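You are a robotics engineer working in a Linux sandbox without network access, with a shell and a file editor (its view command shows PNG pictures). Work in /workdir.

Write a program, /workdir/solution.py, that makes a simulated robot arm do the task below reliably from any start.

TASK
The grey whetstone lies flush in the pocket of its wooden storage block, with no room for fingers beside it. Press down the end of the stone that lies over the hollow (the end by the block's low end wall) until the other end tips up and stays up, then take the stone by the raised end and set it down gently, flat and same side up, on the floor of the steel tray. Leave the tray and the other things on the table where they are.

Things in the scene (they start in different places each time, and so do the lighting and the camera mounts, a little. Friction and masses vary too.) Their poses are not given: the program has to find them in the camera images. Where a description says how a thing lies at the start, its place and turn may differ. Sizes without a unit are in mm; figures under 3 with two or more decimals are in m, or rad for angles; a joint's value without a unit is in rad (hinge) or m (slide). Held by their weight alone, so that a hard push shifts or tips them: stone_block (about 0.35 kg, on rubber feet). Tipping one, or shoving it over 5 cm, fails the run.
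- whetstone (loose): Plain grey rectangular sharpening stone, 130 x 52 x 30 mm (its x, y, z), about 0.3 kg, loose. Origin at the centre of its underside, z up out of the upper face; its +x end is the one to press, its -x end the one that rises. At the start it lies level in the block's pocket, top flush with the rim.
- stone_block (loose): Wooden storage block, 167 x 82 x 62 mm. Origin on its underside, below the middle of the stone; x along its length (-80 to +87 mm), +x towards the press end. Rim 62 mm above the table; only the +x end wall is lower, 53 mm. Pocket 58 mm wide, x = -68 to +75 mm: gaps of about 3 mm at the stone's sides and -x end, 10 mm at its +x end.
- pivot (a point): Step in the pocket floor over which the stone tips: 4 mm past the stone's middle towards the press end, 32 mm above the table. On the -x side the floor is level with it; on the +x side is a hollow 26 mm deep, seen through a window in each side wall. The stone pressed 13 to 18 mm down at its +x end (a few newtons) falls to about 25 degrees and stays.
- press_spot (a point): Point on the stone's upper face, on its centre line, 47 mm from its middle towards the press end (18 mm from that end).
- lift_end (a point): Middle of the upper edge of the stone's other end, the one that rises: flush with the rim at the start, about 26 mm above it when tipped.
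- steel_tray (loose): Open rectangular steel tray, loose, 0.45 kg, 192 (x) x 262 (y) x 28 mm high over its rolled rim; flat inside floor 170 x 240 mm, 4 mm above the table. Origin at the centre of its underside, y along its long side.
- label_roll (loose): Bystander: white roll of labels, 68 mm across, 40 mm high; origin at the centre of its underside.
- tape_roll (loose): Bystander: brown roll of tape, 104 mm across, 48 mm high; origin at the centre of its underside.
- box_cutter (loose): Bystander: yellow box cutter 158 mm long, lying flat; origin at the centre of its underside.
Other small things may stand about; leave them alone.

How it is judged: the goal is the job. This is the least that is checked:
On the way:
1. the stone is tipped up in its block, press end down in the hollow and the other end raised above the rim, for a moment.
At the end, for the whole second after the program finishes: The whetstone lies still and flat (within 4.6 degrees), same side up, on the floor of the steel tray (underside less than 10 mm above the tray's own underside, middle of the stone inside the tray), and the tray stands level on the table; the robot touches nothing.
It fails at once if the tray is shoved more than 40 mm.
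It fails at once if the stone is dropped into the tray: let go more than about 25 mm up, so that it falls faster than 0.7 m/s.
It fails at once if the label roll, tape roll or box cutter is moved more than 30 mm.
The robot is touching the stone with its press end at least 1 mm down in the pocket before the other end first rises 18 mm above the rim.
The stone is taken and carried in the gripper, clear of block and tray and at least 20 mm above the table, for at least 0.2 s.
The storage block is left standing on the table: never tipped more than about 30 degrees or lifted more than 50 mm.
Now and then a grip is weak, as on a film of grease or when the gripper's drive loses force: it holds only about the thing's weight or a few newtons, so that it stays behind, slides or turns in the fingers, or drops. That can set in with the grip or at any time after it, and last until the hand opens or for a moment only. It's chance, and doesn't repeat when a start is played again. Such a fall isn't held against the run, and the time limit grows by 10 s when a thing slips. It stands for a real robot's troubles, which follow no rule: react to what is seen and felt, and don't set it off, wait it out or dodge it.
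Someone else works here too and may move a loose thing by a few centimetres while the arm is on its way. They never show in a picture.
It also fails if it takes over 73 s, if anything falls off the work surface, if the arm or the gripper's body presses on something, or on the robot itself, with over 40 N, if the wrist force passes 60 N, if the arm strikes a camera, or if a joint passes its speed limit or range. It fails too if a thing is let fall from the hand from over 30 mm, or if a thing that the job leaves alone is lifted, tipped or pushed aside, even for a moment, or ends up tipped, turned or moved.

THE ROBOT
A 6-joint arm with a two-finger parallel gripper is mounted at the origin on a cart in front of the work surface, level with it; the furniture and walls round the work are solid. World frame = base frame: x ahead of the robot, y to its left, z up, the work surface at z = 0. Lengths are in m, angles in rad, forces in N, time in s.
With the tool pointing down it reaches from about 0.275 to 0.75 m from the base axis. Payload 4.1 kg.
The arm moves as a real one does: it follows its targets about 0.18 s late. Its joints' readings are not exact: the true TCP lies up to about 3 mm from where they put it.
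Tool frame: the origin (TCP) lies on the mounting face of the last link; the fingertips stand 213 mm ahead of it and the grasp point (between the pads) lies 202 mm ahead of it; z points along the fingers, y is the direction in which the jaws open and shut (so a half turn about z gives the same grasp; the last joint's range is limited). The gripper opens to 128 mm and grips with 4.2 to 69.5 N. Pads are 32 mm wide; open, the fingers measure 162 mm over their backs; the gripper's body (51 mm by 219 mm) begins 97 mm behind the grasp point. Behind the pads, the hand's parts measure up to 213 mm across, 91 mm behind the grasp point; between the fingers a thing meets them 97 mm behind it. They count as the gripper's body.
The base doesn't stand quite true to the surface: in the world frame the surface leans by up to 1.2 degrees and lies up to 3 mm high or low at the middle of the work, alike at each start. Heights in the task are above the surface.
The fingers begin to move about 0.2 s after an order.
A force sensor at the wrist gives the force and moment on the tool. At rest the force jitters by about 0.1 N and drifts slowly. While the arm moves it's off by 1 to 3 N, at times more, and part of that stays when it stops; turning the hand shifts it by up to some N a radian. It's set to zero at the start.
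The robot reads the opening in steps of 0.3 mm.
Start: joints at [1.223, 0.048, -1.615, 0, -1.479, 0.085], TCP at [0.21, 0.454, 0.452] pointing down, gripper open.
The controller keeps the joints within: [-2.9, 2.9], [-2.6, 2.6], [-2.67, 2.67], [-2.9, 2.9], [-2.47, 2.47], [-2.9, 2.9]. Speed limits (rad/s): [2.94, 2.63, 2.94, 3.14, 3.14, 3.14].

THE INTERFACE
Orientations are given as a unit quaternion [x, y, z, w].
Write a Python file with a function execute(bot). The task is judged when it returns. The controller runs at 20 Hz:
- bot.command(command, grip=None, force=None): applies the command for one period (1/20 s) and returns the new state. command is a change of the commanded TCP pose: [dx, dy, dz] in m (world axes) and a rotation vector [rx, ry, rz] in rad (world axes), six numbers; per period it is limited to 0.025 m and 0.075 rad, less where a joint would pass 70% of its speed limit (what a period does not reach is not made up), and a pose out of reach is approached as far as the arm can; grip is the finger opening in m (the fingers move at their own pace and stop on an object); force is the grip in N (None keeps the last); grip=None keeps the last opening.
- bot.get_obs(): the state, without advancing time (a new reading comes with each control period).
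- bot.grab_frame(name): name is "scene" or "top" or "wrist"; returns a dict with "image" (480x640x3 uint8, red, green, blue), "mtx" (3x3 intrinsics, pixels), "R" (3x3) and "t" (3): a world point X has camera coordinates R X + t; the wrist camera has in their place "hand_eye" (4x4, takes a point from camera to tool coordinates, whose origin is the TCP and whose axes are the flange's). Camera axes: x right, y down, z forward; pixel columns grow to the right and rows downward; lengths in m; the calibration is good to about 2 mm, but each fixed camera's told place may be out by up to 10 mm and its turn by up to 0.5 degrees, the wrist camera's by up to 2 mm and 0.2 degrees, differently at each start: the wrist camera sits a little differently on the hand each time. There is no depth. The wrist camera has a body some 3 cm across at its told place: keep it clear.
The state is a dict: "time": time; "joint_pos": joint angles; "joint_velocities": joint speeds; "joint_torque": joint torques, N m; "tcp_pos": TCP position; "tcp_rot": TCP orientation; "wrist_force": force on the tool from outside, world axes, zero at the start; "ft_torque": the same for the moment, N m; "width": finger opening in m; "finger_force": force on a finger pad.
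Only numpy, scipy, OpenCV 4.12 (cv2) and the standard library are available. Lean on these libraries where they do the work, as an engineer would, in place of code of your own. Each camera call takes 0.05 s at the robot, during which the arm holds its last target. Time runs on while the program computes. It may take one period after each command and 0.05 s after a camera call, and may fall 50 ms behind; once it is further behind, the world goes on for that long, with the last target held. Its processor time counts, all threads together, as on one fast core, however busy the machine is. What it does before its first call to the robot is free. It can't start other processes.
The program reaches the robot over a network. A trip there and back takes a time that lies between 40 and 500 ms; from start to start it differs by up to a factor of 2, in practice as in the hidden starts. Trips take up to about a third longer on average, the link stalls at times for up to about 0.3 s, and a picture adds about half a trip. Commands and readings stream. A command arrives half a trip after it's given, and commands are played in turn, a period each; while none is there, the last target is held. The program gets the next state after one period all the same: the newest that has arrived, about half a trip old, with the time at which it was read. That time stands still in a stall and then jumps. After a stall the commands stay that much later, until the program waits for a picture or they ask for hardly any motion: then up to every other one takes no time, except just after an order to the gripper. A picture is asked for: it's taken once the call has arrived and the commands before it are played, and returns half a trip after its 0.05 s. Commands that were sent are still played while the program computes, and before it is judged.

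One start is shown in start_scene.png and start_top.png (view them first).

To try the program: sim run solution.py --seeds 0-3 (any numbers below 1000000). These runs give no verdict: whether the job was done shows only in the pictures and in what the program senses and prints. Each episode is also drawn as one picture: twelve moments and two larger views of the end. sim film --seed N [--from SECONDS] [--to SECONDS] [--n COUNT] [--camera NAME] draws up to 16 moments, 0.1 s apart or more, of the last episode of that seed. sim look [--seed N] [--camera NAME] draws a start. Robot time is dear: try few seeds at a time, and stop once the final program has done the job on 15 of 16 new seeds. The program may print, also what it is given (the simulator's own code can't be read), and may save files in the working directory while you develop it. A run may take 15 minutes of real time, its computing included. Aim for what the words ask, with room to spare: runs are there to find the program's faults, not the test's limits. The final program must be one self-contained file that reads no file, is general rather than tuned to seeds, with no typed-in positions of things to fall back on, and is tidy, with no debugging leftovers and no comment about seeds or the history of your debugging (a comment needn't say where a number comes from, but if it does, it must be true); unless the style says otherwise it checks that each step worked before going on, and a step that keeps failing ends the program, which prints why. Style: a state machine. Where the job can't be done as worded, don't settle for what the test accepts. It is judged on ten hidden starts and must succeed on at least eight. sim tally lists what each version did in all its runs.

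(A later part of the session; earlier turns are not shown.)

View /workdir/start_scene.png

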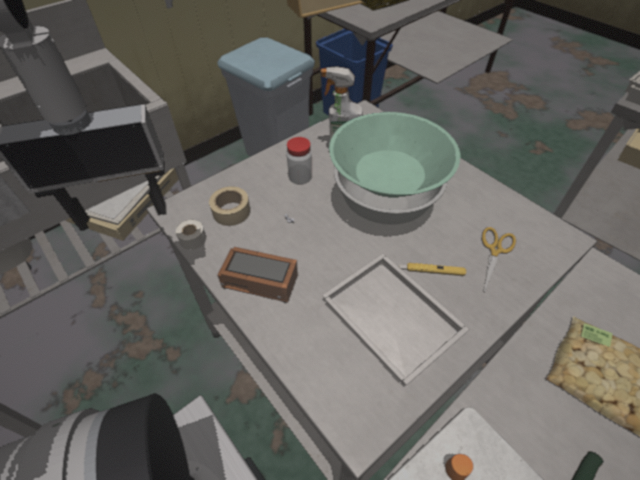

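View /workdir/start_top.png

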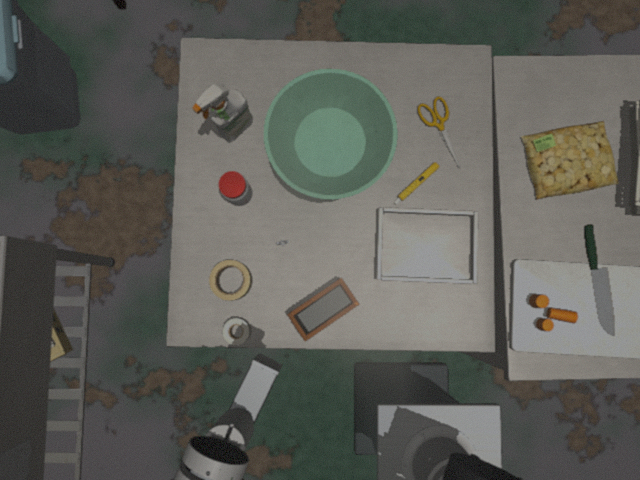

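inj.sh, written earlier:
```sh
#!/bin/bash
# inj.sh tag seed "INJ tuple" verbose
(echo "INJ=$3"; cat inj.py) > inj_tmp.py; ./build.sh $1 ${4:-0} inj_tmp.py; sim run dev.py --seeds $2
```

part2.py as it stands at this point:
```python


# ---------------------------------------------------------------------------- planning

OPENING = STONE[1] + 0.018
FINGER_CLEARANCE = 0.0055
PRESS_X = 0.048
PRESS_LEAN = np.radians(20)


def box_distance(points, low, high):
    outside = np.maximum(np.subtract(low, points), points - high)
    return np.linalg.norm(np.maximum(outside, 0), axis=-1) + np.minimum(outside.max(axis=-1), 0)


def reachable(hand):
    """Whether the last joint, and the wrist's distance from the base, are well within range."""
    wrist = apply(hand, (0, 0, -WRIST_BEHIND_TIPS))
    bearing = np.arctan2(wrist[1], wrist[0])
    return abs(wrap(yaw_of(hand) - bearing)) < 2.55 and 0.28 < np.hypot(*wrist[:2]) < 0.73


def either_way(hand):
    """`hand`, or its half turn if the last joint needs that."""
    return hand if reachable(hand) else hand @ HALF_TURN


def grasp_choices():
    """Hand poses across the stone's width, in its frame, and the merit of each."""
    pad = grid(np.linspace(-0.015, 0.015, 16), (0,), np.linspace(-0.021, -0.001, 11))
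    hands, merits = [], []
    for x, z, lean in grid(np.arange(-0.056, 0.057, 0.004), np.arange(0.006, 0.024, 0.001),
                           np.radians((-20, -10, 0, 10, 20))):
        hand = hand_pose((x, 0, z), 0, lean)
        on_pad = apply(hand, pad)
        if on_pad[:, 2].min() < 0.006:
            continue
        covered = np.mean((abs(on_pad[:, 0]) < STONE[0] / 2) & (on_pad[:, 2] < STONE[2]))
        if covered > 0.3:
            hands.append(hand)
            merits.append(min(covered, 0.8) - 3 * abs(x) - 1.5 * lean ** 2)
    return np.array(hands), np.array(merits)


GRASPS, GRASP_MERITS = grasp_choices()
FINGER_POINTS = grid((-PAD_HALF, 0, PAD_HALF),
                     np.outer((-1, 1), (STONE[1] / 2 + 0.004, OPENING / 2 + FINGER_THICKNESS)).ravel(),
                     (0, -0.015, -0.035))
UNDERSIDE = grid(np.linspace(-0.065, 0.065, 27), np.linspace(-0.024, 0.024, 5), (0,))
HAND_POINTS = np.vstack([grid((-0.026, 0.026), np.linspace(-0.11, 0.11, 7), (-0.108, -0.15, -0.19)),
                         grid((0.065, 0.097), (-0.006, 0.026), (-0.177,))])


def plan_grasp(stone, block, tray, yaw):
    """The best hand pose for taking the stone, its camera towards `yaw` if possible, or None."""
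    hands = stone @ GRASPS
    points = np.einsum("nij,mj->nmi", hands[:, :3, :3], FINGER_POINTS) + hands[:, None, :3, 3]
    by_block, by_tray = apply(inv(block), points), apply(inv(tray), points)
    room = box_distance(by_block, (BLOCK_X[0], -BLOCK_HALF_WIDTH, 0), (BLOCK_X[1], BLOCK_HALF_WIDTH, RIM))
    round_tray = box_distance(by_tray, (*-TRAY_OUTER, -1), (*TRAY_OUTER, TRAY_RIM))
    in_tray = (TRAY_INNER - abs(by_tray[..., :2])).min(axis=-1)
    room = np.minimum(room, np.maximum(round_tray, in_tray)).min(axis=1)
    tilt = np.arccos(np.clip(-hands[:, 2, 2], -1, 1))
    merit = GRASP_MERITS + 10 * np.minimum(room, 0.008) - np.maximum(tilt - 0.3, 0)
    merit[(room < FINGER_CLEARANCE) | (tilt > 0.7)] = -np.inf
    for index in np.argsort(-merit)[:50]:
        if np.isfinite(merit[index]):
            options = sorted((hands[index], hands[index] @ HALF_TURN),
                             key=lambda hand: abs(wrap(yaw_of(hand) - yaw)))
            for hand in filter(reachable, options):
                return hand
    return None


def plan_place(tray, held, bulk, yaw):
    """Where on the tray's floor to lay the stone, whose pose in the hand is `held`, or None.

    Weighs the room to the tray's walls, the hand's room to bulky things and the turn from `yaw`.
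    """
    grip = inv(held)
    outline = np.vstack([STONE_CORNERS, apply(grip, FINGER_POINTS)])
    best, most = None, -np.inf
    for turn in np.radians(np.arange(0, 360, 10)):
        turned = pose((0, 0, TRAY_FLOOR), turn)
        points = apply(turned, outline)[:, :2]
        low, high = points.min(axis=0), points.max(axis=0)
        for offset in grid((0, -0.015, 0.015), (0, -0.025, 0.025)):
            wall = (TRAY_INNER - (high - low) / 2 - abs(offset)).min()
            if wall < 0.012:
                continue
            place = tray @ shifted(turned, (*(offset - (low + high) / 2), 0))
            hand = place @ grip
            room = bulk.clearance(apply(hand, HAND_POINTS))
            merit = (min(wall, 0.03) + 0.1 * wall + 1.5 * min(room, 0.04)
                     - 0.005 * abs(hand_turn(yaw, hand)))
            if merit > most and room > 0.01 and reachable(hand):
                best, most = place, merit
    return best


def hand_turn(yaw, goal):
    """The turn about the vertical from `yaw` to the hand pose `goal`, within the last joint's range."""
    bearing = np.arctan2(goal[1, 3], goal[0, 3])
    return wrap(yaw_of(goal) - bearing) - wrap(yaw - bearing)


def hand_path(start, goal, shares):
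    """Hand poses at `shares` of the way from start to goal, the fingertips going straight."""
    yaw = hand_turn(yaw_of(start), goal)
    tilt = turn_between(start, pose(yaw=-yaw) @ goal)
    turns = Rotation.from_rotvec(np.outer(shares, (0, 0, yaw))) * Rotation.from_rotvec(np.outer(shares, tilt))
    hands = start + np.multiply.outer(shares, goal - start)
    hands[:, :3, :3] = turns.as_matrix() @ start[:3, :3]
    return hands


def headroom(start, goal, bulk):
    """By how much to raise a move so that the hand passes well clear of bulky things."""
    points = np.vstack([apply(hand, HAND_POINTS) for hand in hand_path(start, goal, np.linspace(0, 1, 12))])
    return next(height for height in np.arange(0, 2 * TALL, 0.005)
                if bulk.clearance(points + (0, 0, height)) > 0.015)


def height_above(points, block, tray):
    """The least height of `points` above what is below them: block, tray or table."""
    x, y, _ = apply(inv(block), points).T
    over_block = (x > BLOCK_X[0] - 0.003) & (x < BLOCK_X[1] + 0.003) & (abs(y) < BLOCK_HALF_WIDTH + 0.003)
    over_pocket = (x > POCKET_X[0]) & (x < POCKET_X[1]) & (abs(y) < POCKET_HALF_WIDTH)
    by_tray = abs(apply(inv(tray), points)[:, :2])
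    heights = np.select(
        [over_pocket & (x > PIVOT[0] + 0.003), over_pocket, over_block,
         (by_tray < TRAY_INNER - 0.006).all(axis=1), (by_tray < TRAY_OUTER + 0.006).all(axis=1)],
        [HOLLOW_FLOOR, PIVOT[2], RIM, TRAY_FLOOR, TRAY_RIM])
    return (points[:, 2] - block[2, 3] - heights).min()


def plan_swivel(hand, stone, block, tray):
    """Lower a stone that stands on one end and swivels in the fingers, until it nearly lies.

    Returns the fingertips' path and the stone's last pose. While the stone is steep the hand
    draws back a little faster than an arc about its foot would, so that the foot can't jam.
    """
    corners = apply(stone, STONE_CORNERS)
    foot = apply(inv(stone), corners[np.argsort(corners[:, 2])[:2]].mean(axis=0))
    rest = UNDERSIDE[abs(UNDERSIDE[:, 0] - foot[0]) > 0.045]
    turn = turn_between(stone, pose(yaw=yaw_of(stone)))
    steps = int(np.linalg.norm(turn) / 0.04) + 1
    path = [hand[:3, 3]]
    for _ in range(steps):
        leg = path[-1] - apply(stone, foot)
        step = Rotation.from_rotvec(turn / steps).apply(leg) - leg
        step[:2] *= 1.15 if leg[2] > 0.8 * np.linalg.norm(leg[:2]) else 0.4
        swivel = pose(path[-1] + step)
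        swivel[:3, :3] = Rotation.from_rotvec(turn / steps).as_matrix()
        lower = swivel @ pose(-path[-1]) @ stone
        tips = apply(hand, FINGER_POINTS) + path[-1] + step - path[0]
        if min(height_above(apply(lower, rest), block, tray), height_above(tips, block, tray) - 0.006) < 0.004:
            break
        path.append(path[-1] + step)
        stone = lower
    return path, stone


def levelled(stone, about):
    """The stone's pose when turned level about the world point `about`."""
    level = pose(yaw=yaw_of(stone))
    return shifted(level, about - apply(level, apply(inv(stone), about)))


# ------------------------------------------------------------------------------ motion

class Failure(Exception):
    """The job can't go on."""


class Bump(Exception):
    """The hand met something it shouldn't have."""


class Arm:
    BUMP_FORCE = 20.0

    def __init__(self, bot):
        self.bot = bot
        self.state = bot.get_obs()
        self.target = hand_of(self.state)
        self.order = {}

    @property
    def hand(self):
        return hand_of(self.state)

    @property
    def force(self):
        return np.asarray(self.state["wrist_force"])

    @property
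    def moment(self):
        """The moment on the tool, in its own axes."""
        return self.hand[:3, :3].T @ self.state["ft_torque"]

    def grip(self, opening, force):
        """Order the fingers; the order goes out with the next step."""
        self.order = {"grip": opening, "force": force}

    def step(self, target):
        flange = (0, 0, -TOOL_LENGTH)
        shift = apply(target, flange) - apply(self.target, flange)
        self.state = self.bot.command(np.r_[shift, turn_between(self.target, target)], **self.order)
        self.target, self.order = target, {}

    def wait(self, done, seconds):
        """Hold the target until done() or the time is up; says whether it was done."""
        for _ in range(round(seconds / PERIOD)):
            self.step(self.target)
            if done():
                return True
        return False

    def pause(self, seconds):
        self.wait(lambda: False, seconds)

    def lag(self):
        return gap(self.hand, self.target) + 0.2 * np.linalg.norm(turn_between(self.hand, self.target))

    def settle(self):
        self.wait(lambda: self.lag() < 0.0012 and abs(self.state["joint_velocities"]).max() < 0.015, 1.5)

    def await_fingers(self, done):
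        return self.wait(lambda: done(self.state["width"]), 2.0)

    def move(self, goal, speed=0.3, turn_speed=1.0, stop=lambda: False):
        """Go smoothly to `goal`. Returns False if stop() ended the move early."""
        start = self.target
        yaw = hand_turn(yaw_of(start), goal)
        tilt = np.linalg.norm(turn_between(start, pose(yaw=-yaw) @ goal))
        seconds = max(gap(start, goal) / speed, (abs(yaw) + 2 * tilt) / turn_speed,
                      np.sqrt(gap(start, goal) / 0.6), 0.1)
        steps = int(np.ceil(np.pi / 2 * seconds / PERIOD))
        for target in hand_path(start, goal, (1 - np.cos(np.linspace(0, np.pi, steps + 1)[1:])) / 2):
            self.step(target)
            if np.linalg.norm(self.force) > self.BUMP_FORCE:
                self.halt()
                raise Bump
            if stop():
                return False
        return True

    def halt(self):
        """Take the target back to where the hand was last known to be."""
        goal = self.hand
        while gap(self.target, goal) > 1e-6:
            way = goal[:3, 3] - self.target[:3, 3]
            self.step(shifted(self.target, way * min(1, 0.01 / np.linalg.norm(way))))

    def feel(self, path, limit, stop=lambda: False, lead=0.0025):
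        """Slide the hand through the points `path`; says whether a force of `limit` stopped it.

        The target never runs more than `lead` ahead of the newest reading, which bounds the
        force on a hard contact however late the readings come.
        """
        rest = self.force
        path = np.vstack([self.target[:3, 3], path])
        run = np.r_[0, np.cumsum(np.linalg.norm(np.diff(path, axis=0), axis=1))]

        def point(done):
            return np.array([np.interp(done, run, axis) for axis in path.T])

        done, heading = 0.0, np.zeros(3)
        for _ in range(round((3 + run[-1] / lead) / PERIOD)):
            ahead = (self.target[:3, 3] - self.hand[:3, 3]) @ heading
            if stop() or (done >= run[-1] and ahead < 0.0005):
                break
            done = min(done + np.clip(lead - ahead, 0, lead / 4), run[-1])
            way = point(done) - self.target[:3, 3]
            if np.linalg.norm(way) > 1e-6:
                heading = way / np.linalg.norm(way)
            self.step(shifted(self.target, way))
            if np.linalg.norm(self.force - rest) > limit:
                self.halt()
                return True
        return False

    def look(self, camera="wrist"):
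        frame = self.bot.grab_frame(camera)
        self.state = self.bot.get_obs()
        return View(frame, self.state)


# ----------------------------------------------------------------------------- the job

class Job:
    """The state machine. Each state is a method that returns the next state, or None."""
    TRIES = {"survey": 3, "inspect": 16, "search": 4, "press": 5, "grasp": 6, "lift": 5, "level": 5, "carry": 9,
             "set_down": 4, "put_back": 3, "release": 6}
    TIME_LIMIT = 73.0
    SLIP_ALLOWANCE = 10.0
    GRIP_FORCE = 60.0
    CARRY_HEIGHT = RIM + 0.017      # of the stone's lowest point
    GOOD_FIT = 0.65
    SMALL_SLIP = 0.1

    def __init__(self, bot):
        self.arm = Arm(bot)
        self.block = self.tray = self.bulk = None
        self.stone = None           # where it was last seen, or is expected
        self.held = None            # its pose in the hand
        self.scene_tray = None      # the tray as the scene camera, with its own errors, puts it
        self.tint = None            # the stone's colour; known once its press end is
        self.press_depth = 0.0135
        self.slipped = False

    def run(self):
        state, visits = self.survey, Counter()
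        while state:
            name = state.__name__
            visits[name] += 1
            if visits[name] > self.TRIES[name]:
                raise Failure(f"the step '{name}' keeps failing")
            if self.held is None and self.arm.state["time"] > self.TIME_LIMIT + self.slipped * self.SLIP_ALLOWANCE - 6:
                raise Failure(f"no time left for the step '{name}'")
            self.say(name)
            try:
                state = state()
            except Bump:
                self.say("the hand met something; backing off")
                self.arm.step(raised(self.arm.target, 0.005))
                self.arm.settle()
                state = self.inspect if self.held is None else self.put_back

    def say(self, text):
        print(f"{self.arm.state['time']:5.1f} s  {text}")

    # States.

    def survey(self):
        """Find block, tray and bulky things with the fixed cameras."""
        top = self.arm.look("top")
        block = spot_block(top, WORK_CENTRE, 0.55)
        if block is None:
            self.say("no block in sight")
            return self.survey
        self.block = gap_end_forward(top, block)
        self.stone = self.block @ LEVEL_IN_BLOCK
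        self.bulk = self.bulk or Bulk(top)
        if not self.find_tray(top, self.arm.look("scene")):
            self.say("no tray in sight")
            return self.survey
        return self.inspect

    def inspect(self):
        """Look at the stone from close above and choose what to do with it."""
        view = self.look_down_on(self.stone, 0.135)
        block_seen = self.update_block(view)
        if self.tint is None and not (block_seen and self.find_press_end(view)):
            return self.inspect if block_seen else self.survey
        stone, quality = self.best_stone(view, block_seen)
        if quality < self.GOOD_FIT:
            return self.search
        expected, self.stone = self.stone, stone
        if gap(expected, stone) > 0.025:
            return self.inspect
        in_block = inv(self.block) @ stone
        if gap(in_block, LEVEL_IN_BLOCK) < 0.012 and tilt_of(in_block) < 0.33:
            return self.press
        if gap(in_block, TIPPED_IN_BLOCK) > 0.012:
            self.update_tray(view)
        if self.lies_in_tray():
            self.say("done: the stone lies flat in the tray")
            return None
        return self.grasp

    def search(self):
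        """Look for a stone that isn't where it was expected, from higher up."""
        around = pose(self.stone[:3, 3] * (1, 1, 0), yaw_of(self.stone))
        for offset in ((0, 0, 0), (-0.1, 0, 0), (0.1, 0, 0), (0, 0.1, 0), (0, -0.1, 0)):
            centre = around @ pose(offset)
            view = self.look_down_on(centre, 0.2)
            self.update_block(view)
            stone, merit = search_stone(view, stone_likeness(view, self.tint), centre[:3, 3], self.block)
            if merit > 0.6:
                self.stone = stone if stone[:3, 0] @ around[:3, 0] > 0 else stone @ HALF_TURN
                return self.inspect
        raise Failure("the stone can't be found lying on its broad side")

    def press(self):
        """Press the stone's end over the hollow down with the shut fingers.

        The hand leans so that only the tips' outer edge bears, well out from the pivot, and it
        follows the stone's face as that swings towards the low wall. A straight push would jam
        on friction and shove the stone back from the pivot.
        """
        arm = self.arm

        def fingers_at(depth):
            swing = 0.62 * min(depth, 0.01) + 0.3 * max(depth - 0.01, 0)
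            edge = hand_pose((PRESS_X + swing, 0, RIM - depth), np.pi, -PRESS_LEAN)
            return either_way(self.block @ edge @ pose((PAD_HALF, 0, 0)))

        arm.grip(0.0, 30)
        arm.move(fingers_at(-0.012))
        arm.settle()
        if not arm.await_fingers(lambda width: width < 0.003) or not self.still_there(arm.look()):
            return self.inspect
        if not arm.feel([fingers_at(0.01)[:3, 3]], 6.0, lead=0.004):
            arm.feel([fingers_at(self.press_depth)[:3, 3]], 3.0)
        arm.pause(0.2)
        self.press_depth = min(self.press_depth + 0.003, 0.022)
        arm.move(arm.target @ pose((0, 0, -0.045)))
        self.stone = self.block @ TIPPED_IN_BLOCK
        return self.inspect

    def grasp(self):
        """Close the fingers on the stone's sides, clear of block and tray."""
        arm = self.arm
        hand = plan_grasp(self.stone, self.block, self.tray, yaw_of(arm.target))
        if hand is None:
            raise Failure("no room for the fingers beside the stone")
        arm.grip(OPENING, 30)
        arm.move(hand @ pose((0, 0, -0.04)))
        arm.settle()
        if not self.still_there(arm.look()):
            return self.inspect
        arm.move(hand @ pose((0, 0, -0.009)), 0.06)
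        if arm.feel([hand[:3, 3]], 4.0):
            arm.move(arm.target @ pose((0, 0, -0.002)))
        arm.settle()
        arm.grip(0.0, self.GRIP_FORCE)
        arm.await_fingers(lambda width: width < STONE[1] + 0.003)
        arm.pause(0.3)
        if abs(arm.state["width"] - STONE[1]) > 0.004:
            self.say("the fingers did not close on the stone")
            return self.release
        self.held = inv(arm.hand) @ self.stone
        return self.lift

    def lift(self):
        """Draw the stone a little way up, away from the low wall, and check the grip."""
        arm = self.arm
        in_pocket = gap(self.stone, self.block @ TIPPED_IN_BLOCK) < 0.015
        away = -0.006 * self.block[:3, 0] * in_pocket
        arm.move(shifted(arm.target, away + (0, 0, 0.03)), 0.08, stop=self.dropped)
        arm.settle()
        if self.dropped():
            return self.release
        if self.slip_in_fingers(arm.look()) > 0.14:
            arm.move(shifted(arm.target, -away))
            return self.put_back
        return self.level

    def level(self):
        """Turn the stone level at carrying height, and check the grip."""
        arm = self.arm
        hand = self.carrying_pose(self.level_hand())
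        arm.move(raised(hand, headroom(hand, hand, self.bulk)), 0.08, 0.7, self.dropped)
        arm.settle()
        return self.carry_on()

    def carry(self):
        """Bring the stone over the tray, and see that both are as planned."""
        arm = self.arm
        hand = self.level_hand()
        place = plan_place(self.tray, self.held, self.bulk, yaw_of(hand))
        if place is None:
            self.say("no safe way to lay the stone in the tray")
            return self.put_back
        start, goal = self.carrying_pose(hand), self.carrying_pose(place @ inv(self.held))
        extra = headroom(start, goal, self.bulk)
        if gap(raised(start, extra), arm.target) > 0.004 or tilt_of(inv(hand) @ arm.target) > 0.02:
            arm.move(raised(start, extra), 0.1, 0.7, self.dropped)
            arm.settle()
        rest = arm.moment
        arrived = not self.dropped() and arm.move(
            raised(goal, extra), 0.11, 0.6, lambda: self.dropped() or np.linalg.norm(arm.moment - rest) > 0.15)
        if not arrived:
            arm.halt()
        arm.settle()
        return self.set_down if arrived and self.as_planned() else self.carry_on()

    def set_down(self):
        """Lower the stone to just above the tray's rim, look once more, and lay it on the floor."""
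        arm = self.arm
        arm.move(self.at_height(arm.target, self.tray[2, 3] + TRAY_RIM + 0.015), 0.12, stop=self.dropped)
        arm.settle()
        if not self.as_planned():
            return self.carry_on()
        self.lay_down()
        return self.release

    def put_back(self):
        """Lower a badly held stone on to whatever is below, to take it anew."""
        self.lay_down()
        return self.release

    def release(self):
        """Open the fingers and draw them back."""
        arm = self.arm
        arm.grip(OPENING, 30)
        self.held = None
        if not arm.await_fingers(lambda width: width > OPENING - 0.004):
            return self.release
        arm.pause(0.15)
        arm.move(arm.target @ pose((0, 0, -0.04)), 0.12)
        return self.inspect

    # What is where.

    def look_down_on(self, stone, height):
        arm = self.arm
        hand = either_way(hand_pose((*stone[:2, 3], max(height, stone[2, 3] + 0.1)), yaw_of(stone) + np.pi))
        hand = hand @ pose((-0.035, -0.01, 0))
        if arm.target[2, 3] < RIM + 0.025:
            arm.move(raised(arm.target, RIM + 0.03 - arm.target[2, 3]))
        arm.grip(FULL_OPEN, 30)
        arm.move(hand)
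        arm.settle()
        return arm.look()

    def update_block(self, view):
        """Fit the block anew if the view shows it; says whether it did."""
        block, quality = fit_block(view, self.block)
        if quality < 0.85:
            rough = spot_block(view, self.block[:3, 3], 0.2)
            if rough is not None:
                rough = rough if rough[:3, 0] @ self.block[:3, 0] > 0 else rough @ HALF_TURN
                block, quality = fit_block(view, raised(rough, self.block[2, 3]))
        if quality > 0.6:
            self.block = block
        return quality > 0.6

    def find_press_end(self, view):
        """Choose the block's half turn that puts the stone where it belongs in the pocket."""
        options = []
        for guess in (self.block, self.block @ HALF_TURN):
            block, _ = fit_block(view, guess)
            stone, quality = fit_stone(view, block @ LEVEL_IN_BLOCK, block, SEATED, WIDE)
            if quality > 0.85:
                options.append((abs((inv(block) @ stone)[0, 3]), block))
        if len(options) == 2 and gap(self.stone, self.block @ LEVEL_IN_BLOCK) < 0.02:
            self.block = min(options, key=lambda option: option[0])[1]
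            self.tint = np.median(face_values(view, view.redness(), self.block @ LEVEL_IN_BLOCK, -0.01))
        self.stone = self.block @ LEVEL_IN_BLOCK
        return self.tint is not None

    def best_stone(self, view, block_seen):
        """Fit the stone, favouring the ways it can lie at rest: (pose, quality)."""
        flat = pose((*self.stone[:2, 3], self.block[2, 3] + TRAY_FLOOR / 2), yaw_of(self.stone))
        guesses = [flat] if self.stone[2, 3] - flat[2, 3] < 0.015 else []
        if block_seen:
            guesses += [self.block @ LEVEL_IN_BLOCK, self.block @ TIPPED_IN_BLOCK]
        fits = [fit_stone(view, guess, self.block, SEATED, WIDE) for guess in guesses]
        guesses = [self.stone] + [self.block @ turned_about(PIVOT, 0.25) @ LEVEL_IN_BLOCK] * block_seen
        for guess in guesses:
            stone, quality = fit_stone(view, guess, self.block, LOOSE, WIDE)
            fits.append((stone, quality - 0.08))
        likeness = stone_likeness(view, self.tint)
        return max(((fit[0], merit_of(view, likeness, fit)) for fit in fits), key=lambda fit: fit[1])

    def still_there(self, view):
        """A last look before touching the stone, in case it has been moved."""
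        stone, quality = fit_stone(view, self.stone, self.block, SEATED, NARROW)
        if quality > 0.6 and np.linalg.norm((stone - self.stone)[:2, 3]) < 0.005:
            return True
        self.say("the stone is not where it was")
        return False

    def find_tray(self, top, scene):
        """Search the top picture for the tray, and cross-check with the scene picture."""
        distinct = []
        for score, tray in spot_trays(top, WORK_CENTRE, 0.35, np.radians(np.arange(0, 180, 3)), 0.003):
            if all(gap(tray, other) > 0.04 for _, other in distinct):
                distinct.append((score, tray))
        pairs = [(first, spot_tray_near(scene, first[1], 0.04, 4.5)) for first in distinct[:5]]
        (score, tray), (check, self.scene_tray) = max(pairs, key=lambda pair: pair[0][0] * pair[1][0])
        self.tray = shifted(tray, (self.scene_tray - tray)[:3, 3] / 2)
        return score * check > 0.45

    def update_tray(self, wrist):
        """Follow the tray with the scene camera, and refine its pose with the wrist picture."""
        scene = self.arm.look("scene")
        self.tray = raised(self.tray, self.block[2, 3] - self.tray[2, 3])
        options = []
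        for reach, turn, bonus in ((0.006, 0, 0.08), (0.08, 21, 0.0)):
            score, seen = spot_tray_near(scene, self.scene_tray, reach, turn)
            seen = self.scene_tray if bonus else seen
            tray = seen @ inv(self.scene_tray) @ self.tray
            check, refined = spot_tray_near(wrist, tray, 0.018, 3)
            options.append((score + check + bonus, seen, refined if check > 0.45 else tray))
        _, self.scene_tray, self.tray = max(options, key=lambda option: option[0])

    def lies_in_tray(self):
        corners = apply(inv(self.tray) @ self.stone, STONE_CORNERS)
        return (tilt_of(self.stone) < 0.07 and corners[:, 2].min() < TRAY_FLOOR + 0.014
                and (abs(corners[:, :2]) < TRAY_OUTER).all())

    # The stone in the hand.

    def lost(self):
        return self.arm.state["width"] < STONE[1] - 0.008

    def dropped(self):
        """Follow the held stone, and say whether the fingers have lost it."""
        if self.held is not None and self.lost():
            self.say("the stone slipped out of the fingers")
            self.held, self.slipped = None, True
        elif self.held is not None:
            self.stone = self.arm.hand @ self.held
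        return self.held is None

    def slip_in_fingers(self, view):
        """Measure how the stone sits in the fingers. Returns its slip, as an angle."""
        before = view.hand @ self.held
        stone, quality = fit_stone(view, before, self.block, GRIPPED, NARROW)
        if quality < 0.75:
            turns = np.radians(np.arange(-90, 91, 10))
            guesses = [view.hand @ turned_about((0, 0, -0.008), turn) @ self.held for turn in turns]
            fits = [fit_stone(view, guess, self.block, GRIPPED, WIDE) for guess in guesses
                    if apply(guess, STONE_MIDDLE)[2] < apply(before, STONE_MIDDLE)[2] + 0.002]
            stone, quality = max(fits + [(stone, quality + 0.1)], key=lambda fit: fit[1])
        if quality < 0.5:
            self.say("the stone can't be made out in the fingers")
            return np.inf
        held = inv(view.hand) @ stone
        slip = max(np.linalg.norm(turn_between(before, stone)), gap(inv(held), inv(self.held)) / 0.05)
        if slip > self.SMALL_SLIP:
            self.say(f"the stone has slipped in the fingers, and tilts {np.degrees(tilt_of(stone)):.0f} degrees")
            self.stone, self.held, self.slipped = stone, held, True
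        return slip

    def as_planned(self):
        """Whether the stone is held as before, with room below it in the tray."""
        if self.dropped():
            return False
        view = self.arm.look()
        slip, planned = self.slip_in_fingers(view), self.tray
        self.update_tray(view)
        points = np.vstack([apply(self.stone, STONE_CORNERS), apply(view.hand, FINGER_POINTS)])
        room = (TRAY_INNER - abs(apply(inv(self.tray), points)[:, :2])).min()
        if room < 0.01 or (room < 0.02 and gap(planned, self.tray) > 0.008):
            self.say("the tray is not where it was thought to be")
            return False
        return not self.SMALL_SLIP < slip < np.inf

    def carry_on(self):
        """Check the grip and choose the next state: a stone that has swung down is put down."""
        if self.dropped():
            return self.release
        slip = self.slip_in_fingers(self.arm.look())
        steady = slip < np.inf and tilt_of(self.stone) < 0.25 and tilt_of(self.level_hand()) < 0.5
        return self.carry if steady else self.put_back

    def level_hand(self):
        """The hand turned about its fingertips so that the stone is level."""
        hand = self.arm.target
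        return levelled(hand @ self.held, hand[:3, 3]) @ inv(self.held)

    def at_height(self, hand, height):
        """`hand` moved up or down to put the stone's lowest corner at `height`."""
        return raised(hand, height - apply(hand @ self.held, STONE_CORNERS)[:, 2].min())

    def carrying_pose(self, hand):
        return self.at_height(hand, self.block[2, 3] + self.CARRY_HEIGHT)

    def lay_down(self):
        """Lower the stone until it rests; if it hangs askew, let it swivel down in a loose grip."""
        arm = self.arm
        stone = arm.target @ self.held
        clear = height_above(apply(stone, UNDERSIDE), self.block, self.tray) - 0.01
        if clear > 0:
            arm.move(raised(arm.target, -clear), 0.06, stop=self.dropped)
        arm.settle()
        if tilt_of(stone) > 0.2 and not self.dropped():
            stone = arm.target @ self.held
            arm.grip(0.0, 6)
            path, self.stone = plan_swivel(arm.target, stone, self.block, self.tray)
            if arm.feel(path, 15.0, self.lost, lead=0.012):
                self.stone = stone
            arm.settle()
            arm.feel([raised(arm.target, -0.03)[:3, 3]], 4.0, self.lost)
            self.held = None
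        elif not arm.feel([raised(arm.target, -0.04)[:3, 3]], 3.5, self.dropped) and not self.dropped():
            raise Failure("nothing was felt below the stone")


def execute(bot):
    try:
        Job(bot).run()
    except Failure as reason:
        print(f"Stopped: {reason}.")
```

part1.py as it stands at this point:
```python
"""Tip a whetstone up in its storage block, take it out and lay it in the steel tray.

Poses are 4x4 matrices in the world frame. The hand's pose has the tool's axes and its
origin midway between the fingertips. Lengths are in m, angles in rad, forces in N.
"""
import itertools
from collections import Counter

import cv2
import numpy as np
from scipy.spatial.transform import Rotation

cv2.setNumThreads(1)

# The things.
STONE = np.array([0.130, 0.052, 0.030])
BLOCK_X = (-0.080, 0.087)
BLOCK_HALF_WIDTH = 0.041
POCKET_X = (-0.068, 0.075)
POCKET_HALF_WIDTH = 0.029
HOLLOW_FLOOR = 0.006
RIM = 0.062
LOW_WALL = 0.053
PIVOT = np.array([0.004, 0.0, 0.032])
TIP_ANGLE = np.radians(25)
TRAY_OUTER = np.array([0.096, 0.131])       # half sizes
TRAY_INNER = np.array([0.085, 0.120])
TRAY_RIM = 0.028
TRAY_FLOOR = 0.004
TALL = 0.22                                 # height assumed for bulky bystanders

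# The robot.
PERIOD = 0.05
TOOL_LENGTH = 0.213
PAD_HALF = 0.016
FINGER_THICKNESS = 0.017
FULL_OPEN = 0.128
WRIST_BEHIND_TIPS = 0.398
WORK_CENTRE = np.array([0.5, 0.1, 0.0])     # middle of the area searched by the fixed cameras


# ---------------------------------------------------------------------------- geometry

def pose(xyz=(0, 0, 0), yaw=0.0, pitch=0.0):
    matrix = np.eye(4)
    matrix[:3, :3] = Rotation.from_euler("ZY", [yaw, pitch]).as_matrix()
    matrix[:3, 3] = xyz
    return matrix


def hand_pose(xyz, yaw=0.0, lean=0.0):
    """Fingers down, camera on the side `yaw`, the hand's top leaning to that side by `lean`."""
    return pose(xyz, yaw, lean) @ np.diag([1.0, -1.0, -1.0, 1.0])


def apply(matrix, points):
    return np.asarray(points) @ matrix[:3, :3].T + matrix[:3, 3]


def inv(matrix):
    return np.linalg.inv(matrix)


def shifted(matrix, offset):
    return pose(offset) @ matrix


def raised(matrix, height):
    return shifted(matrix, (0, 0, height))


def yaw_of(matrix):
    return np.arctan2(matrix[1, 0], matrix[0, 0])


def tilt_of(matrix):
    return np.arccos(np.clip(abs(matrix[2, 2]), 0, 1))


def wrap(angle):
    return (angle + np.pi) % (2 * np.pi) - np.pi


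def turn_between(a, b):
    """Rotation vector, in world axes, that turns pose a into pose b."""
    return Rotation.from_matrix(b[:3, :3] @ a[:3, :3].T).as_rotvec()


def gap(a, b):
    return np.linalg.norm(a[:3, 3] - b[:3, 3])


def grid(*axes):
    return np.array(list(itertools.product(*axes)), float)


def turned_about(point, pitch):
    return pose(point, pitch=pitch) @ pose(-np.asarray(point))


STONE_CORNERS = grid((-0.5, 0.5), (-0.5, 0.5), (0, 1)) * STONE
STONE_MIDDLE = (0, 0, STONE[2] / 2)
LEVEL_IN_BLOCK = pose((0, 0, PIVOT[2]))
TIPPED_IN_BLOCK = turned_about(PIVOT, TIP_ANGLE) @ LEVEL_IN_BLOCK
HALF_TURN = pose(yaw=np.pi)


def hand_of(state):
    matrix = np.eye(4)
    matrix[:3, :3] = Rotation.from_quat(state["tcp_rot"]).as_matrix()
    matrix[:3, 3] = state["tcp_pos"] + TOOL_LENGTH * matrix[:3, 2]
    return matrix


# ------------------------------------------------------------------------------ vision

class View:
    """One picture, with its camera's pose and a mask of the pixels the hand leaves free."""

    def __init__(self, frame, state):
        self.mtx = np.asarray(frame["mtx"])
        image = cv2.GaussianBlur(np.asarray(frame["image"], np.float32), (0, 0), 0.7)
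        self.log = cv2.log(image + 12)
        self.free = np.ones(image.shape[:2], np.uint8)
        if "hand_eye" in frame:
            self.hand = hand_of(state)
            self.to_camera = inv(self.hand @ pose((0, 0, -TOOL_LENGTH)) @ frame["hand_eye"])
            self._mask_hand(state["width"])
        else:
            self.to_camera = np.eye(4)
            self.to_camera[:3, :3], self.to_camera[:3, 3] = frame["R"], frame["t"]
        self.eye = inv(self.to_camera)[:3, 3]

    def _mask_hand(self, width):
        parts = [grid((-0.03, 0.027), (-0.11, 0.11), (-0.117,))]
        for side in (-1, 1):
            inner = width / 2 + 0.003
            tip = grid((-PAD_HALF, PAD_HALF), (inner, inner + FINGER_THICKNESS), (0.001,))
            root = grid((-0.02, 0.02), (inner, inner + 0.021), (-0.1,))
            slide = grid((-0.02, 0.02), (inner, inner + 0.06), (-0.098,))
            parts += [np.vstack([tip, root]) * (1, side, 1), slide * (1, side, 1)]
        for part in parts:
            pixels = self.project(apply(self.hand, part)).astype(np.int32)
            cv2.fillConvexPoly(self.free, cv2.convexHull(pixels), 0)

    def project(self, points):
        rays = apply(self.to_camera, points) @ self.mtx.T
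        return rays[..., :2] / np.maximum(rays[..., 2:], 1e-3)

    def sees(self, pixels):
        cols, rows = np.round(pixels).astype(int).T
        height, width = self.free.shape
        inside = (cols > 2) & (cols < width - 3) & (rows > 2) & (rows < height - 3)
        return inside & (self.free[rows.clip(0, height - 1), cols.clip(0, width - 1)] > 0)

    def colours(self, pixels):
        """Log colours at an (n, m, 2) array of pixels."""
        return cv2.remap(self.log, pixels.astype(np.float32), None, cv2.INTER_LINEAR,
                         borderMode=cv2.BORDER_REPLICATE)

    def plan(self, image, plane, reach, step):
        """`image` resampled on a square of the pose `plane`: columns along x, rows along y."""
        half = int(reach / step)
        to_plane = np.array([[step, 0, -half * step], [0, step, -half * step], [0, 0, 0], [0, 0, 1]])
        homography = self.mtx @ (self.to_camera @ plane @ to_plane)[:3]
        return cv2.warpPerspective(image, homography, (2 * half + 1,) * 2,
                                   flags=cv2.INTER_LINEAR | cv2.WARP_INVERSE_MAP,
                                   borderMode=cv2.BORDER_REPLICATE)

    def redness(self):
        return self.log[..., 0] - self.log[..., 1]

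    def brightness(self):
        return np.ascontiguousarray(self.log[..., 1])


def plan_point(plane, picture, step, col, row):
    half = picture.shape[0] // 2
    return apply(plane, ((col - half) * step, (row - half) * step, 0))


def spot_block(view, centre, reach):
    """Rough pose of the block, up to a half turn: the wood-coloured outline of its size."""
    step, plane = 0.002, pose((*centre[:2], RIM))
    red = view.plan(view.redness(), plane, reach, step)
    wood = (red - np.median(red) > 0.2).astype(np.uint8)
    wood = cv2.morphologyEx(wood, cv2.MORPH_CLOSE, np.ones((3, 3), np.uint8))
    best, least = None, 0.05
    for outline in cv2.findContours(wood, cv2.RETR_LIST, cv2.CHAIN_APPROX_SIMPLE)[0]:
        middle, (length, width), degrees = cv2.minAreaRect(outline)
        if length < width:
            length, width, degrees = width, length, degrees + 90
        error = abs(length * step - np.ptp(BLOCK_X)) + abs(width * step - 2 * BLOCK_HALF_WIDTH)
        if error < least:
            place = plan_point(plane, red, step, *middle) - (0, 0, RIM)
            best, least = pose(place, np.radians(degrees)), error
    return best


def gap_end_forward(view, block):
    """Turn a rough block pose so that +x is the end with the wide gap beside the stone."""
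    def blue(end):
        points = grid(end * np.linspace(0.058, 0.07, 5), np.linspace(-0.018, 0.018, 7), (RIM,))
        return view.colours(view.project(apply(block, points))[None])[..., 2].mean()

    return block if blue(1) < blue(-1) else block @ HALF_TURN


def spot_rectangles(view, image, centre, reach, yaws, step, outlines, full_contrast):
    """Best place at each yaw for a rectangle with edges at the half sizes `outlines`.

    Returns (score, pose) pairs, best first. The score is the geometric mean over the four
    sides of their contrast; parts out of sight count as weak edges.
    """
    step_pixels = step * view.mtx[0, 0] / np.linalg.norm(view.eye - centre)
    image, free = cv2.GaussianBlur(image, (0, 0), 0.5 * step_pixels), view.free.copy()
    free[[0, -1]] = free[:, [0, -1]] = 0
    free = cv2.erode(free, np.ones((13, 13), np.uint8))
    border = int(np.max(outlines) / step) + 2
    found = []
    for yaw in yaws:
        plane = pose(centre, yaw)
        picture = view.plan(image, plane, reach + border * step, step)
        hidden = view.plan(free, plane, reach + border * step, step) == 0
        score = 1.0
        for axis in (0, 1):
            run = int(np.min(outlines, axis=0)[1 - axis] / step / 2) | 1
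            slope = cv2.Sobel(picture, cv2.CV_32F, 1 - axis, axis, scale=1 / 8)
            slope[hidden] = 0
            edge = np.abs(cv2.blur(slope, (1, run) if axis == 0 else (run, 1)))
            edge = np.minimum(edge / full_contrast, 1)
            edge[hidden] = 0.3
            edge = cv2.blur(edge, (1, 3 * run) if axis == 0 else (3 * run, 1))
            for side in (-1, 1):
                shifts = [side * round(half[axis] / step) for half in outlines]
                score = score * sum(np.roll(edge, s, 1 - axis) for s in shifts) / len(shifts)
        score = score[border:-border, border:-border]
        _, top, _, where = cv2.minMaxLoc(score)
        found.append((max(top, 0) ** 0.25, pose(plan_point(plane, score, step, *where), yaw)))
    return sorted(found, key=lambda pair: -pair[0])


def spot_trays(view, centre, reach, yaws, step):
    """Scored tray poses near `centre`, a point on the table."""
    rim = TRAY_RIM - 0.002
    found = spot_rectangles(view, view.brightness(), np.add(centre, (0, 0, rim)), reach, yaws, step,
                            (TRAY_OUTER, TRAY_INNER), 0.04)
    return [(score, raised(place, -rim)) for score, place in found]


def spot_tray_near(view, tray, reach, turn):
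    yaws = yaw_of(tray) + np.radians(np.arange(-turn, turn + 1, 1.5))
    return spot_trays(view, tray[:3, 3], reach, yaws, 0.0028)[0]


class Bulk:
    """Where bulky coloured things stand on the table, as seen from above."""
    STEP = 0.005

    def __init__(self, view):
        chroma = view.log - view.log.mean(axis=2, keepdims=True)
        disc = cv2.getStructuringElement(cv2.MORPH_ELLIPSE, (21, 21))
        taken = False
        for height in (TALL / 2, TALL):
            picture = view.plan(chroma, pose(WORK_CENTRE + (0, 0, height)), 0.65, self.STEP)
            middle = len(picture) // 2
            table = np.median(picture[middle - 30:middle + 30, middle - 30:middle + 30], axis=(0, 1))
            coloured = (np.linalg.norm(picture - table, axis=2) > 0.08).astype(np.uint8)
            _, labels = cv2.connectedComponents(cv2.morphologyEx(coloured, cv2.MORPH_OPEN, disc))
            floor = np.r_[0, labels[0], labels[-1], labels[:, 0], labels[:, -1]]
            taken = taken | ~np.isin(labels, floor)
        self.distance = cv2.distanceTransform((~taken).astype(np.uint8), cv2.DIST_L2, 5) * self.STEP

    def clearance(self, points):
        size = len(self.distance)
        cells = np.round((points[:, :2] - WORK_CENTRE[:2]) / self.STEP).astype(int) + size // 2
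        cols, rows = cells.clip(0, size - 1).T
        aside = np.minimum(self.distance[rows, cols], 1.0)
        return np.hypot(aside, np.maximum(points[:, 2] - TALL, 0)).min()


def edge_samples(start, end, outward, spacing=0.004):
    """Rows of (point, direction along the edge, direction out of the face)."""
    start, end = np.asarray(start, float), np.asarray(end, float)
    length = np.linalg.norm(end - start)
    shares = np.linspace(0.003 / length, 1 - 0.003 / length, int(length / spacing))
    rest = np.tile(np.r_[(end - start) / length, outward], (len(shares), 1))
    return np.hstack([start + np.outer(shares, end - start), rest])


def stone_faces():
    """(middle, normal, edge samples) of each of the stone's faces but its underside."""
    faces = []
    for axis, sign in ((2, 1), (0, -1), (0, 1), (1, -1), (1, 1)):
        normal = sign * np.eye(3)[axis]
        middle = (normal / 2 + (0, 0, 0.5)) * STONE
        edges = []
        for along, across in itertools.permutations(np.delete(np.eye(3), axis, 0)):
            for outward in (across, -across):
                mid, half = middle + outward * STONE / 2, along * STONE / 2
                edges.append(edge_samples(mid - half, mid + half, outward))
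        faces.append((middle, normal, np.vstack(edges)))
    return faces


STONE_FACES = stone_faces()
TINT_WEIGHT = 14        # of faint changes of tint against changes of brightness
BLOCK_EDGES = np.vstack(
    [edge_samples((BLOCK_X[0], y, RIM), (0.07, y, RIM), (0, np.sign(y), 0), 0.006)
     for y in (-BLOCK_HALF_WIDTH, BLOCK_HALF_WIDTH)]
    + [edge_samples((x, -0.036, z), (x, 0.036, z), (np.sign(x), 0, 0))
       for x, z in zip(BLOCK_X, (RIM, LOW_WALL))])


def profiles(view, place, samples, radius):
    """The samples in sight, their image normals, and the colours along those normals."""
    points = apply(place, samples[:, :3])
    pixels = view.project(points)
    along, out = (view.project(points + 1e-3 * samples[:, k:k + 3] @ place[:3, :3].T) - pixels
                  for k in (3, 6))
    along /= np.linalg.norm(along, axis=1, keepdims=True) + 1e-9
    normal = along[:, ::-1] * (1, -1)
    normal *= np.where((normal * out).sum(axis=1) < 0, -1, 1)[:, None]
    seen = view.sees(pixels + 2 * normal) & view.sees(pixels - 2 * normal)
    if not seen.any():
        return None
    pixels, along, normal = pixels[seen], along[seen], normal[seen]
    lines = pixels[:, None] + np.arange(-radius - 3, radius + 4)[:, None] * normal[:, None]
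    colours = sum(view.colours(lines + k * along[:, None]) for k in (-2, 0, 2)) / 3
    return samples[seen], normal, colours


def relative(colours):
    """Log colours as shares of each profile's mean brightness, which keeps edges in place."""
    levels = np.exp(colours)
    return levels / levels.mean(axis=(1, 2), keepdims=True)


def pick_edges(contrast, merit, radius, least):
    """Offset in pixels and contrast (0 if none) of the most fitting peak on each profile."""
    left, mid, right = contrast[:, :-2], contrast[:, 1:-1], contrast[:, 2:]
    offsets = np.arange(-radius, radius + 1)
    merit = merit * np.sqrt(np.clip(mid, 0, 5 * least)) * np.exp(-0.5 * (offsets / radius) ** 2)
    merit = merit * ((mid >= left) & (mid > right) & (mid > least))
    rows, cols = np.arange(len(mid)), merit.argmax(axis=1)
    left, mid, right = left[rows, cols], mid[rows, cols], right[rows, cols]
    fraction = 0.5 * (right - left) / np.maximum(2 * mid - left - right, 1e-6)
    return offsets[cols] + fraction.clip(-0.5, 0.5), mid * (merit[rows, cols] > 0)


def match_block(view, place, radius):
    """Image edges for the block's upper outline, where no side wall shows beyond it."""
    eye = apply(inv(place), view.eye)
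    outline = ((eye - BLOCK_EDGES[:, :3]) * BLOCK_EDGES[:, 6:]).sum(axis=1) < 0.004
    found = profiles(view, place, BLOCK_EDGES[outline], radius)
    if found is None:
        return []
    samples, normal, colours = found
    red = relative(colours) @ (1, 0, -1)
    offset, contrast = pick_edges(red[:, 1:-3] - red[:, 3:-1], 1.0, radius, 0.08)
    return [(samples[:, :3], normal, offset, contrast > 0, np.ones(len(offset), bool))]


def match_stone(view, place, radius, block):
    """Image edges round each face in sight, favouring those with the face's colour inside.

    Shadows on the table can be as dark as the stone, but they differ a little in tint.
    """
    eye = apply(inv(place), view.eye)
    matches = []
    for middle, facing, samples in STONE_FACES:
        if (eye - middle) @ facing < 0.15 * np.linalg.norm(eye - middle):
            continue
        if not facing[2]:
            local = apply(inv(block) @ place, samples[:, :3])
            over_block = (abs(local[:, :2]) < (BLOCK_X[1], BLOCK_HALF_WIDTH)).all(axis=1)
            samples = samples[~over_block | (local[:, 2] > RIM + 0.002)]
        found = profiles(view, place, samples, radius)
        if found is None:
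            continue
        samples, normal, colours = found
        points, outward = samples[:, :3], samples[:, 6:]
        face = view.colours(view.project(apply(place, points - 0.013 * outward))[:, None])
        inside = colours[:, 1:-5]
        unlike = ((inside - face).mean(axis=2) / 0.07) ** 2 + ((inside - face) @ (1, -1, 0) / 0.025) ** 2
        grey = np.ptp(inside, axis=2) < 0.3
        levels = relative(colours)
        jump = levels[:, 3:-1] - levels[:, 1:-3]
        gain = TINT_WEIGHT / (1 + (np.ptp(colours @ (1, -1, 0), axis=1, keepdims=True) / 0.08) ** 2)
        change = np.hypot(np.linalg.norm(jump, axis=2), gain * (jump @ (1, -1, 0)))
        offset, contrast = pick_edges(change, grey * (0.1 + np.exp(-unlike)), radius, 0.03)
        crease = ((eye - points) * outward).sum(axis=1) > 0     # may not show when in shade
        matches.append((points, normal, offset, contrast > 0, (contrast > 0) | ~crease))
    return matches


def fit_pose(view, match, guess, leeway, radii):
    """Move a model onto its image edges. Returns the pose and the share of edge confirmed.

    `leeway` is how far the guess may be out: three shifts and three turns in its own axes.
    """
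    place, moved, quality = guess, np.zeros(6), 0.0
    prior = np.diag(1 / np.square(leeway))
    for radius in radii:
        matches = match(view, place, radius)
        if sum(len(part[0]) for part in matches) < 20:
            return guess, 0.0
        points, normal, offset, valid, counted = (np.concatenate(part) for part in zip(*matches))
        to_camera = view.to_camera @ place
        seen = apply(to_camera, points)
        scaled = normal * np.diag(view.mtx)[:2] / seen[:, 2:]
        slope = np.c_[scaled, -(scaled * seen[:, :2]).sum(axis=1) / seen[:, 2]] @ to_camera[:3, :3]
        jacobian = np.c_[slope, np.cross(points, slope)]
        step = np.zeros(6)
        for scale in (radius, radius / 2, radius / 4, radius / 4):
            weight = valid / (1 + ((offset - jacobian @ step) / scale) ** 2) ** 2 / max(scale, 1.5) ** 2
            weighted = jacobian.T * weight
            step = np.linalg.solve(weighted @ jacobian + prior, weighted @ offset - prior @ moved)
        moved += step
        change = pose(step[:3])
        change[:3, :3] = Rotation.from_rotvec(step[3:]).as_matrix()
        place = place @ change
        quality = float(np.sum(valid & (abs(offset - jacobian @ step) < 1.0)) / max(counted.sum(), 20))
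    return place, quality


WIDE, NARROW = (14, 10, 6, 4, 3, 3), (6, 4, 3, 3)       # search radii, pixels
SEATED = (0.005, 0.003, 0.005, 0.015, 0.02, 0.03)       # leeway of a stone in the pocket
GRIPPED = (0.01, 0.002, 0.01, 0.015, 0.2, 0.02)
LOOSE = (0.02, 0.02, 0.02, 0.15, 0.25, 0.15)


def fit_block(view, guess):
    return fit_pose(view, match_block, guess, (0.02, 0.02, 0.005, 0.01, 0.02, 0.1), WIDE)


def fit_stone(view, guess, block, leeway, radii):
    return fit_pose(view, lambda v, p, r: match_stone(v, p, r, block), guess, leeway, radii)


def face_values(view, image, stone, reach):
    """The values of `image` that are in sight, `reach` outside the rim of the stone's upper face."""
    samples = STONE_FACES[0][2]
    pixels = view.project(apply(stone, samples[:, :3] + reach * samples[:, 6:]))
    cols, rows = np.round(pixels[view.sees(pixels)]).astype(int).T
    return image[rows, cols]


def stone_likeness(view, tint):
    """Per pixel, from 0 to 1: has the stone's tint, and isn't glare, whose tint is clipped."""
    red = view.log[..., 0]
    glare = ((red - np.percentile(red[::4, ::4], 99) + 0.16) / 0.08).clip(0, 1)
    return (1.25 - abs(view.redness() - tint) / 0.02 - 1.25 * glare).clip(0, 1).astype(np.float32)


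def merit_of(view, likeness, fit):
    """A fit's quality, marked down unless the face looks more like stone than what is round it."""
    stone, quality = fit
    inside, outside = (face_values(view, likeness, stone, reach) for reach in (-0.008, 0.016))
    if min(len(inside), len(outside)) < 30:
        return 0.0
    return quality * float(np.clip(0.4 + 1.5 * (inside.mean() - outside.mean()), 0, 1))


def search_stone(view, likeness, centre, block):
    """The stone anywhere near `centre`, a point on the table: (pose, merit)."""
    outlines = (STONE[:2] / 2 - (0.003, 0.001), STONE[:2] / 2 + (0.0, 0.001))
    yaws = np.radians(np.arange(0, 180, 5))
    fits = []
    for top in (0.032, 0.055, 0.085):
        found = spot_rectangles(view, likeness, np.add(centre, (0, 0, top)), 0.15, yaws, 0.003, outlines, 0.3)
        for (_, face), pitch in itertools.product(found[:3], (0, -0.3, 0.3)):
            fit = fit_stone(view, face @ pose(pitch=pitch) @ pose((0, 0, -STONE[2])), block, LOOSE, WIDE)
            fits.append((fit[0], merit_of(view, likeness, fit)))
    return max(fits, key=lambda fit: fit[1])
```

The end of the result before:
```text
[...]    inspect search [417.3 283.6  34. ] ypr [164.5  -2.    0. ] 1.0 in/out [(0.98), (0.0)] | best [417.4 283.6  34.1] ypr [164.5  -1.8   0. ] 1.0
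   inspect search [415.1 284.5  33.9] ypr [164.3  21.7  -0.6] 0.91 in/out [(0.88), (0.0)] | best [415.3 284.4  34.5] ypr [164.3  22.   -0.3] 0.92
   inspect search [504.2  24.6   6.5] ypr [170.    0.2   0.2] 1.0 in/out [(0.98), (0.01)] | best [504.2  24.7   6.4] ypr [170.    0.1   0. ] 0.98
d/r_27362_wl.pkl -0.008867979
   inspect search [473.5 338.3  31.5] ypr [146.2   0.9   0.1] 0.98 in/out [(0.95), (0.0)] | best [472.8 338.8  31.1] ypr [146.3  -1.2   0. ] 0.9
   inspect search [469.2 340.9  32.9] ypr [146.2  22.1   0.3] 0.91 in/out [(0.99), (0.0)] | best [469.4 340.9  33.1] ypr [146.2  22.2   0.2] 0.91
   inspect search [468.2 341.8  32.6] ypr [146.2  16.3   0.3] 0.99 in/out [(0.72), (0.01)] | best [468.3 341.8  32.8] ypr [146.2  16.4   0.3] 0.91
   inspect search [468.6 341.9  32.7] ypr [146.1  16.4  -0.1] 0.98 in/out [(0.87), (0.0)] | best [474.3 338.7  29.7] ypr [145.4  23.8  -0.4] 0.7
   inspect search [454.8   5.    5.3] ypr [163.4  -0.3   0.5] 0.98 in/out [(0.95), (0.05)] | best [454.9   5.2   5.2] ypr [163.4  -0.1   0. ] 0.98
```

```bash
cd /workdir; python3 - <<'E'
s=open('part2.py').read()
def rep(a,b):
    global s
    assert a in s,a
    s=s.replace(a,b)
def between(a,b,new):
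    global s
    i=s.index(a); j=s.index(b,i); s=s[:i]+new+s[j:]
rep('''        return max(((fit[0], merit_of(view, likeness, fit)) for fit in fits), key=lambda fit: fit[1])
''','''        stone, merit = max(((fit[0], merit_of(view, likeness, fit)) for fit in fits), key=lambda fit: fit[1])
        if merit < 0.78:
            found, better = search_stone(view, likeness, self.stone, self.block)
            if better > merit + 0.12:
                return found, better
        return stone, merit
''')
rep("stone_likeness(view, self.tint), centre[:3, 3], self.block)","stone_likeness(view, self.tint), centre, self.block)")
rep("self.stone = stone if stone[:3, 0] @ around[:3, 0] > 0 else stone @ HALF_TURN","self.stone = stone")
rep("""        if gap(in_block, LEVEL_IN_BLOCK) < 0.012 and tilt_of(in_block) < 0.33:
            return self.press
""","""        tipped_enough = 0.33 if self.visits["press"] < 2 else 0.25
        if gap(in_block, LEVEL_IN_BLOCK) < 0.012 and tilt_of(in_block) < tipped_enough:
            return self.press
""")
rep("        state, visits = self.survey, Counter()\n","        state = self.survey\n")
rep("            visits[name] += 1\n            if visits[name]","            self.visits[name] += 1\n            if self.visits[name]")
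rep("        self.slipped = False\n","        self.slipped = False\n        self.visits = Counter()\n")
open('part2.py','w').write(s)
s=open('part1.py').read()
rep('''def search_stone(view, likeness, centre, block):
    """The stone anywhere near `centre`, a point on the table: (pose, merit)."""''','''def search_stone(view, likeness, near, block):
    """The stone, lying or leaning anywhere round the pose `near`: (pose, merit)."""''')
rep("np.add(centre, (0, 0, top)), 0.15","np.r_[near[:2, 3], top], 0.15")
rep("""            fit = fit_stone(view, face @ pose(pitch=pitch) @ pose((0, 0, -STONE[2])), block""","""            guess = facing_like(face, near) @ pose(pitch=pitch) @ pose((0, 0, -STONE[2]))
            fit = fit_stone(view, guess, block""")
rep('''def hand_of(''','''def facing_like(matrix, other):
    """`matrix` or its half turn, whichever has its x axis nearer to that of `other`."""
    return matrix if matrix[:3, 0] @ other[:3, 0] > 0 else matrix @ HALF_TURN


def hand_of(''')
open('part1.py','w').write(s)
s=open('part2.py').read()
rep("""                rough = rough if rough[:3, 0] @ self.block[:3, 0] > 0 else rough @ HALF_TURN
                block, quality = fit_block(view, raised(rough, self.block[2, 3]))""","""                block, quality = fit_block(view, raised(facing_like(rough, self.block), self.block[2, 3]))""")
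open('part2.py','w').write(s)
E
./inj.sh wc 8 "('carry',1.8,99,'weak')"; ./inj.sh dc 9 "('carry',2.0,0.6,'drop')"; ./inj.sh wv 10 "('level',1.5,99,'weak')"
```

```text
seed 8: ran (41.29 s, 0.72 s of it while the program computed)
  peaks (forces smoothed over 0.04 s; joint_speed as a share of its limit): {'wrist_N': 3.88, 'joint_speed': 0.35}
  printed:
      0.0 s  survey
      0.7 s  inspect
      4.2 s  press
     11.4 s  inspect
     13.6 s  grasp
     19.6 s  lift
     21.2 s  level
     23.8 s  carry
     25.2 INJECT ('carry', 1.8, 99, 'weak')
     26.8 s  carry
     28.4 s  the stone has slipped in the fingers, and tilts 44 degrees
     28.4 s  put_back
     34.5 s  release
     35.8 s  inspect
     37.8 s  inspect
     39.8 s  grasp
    Stopped: no room for the fingers beside the stone
     39.8 s  end
    saved 29406_wc
seed 8 drawn, picture: /workdir/pics/film_15_8.png
1 run
seed 9: ran (61.28 s, 3.23 s of it while the program computed)
  peaks (forces smoothed over 0.04 s; joint_speed as a share of its limit): {'wrist_N': 9.05, 'joint_speed': 0.39}
  printed:
      0.0 s  survey
      0.7 s  inspect
      4.0 s  press
     10.9 s  inspect
     13.0 s  grasp
     18.8 s  lift
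     20.3 s  level
     23.0 s  carry
     24.7 INJECT ('carry', 2.0, 0.6, 'drop')
     26.3 s  the stone slipped out of the fingers
     26.3 s  release
     27.7 s  inspect
     29.9 s  inspect
     32.6 s  grasp
     38.4 s  the fingers did not close on the stone
     38.4 s  release
     39.8 s  inspect
     42.6 s  grasp
     44.4 s  the stone is not where it was
     44.4 s  inspect
     46.7 s  grasp
     48.5 s  the stone is not where it was
     48.5 s  inspect
     51.0 s  grasp
     52.8 s  the stone is not where it was
     52.8 s  inspect
     55.3 s  grasp
     57.2 s  the stone is not where it was
     57.2 s  inspect
    Stopped: the step 'grasp' keeps failing
     59.8 s  end
    saved 30466_dc
seed 9 drawn, picture: /workdir/pics/film_16_9.png
1 run
seed 10: ran (68.94 s, 0.82 s of it while the program computed)
  peaks (forces smoothed over 0.04 s; joint_speed as a share of its limit): {'wrist_N': 18.49, 'joint_speed': 0.35}
  printed:
      0.0 s  survey
      0.5 s  inspect
      4.6 s  press
     11.1 s  inspect
     13.4 s  grasp
     18.6 s  lift
     20.0 s  the stone has slipped in the fingers, and tilts 38 degrees
     20.3 s  put_back
     25.8 s  release
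     27.0 s  inspect
     28.8 s  grasp
     34.2 s  lift
     35.5 s  the stone has slipped in the fingers, and tilts 13 degrees
     35.5 s  level
     36.7 INJECT ('level', 1.5, 99, 'weak')
     37.5 s  the stone has slipped in the fingers, and tilts 48 degrees
     37.5 s  put_back
     41.4 s  release
     42.7 s  inspect
     44.5 s  inspect
     45.8 s  grasp
     51.1 s  lift
     52.6 s  level
     55.1 s  carry
     58.9 s  set_down
     63.5 s  release
     64.8 s  inspect
     67.3 s  done: the stone lies flat in the tray
     67.3 s  end
    saved 28822_wv
seed 10 drawn, picture: /workdir/pics/film_17_10.png
1 run
```

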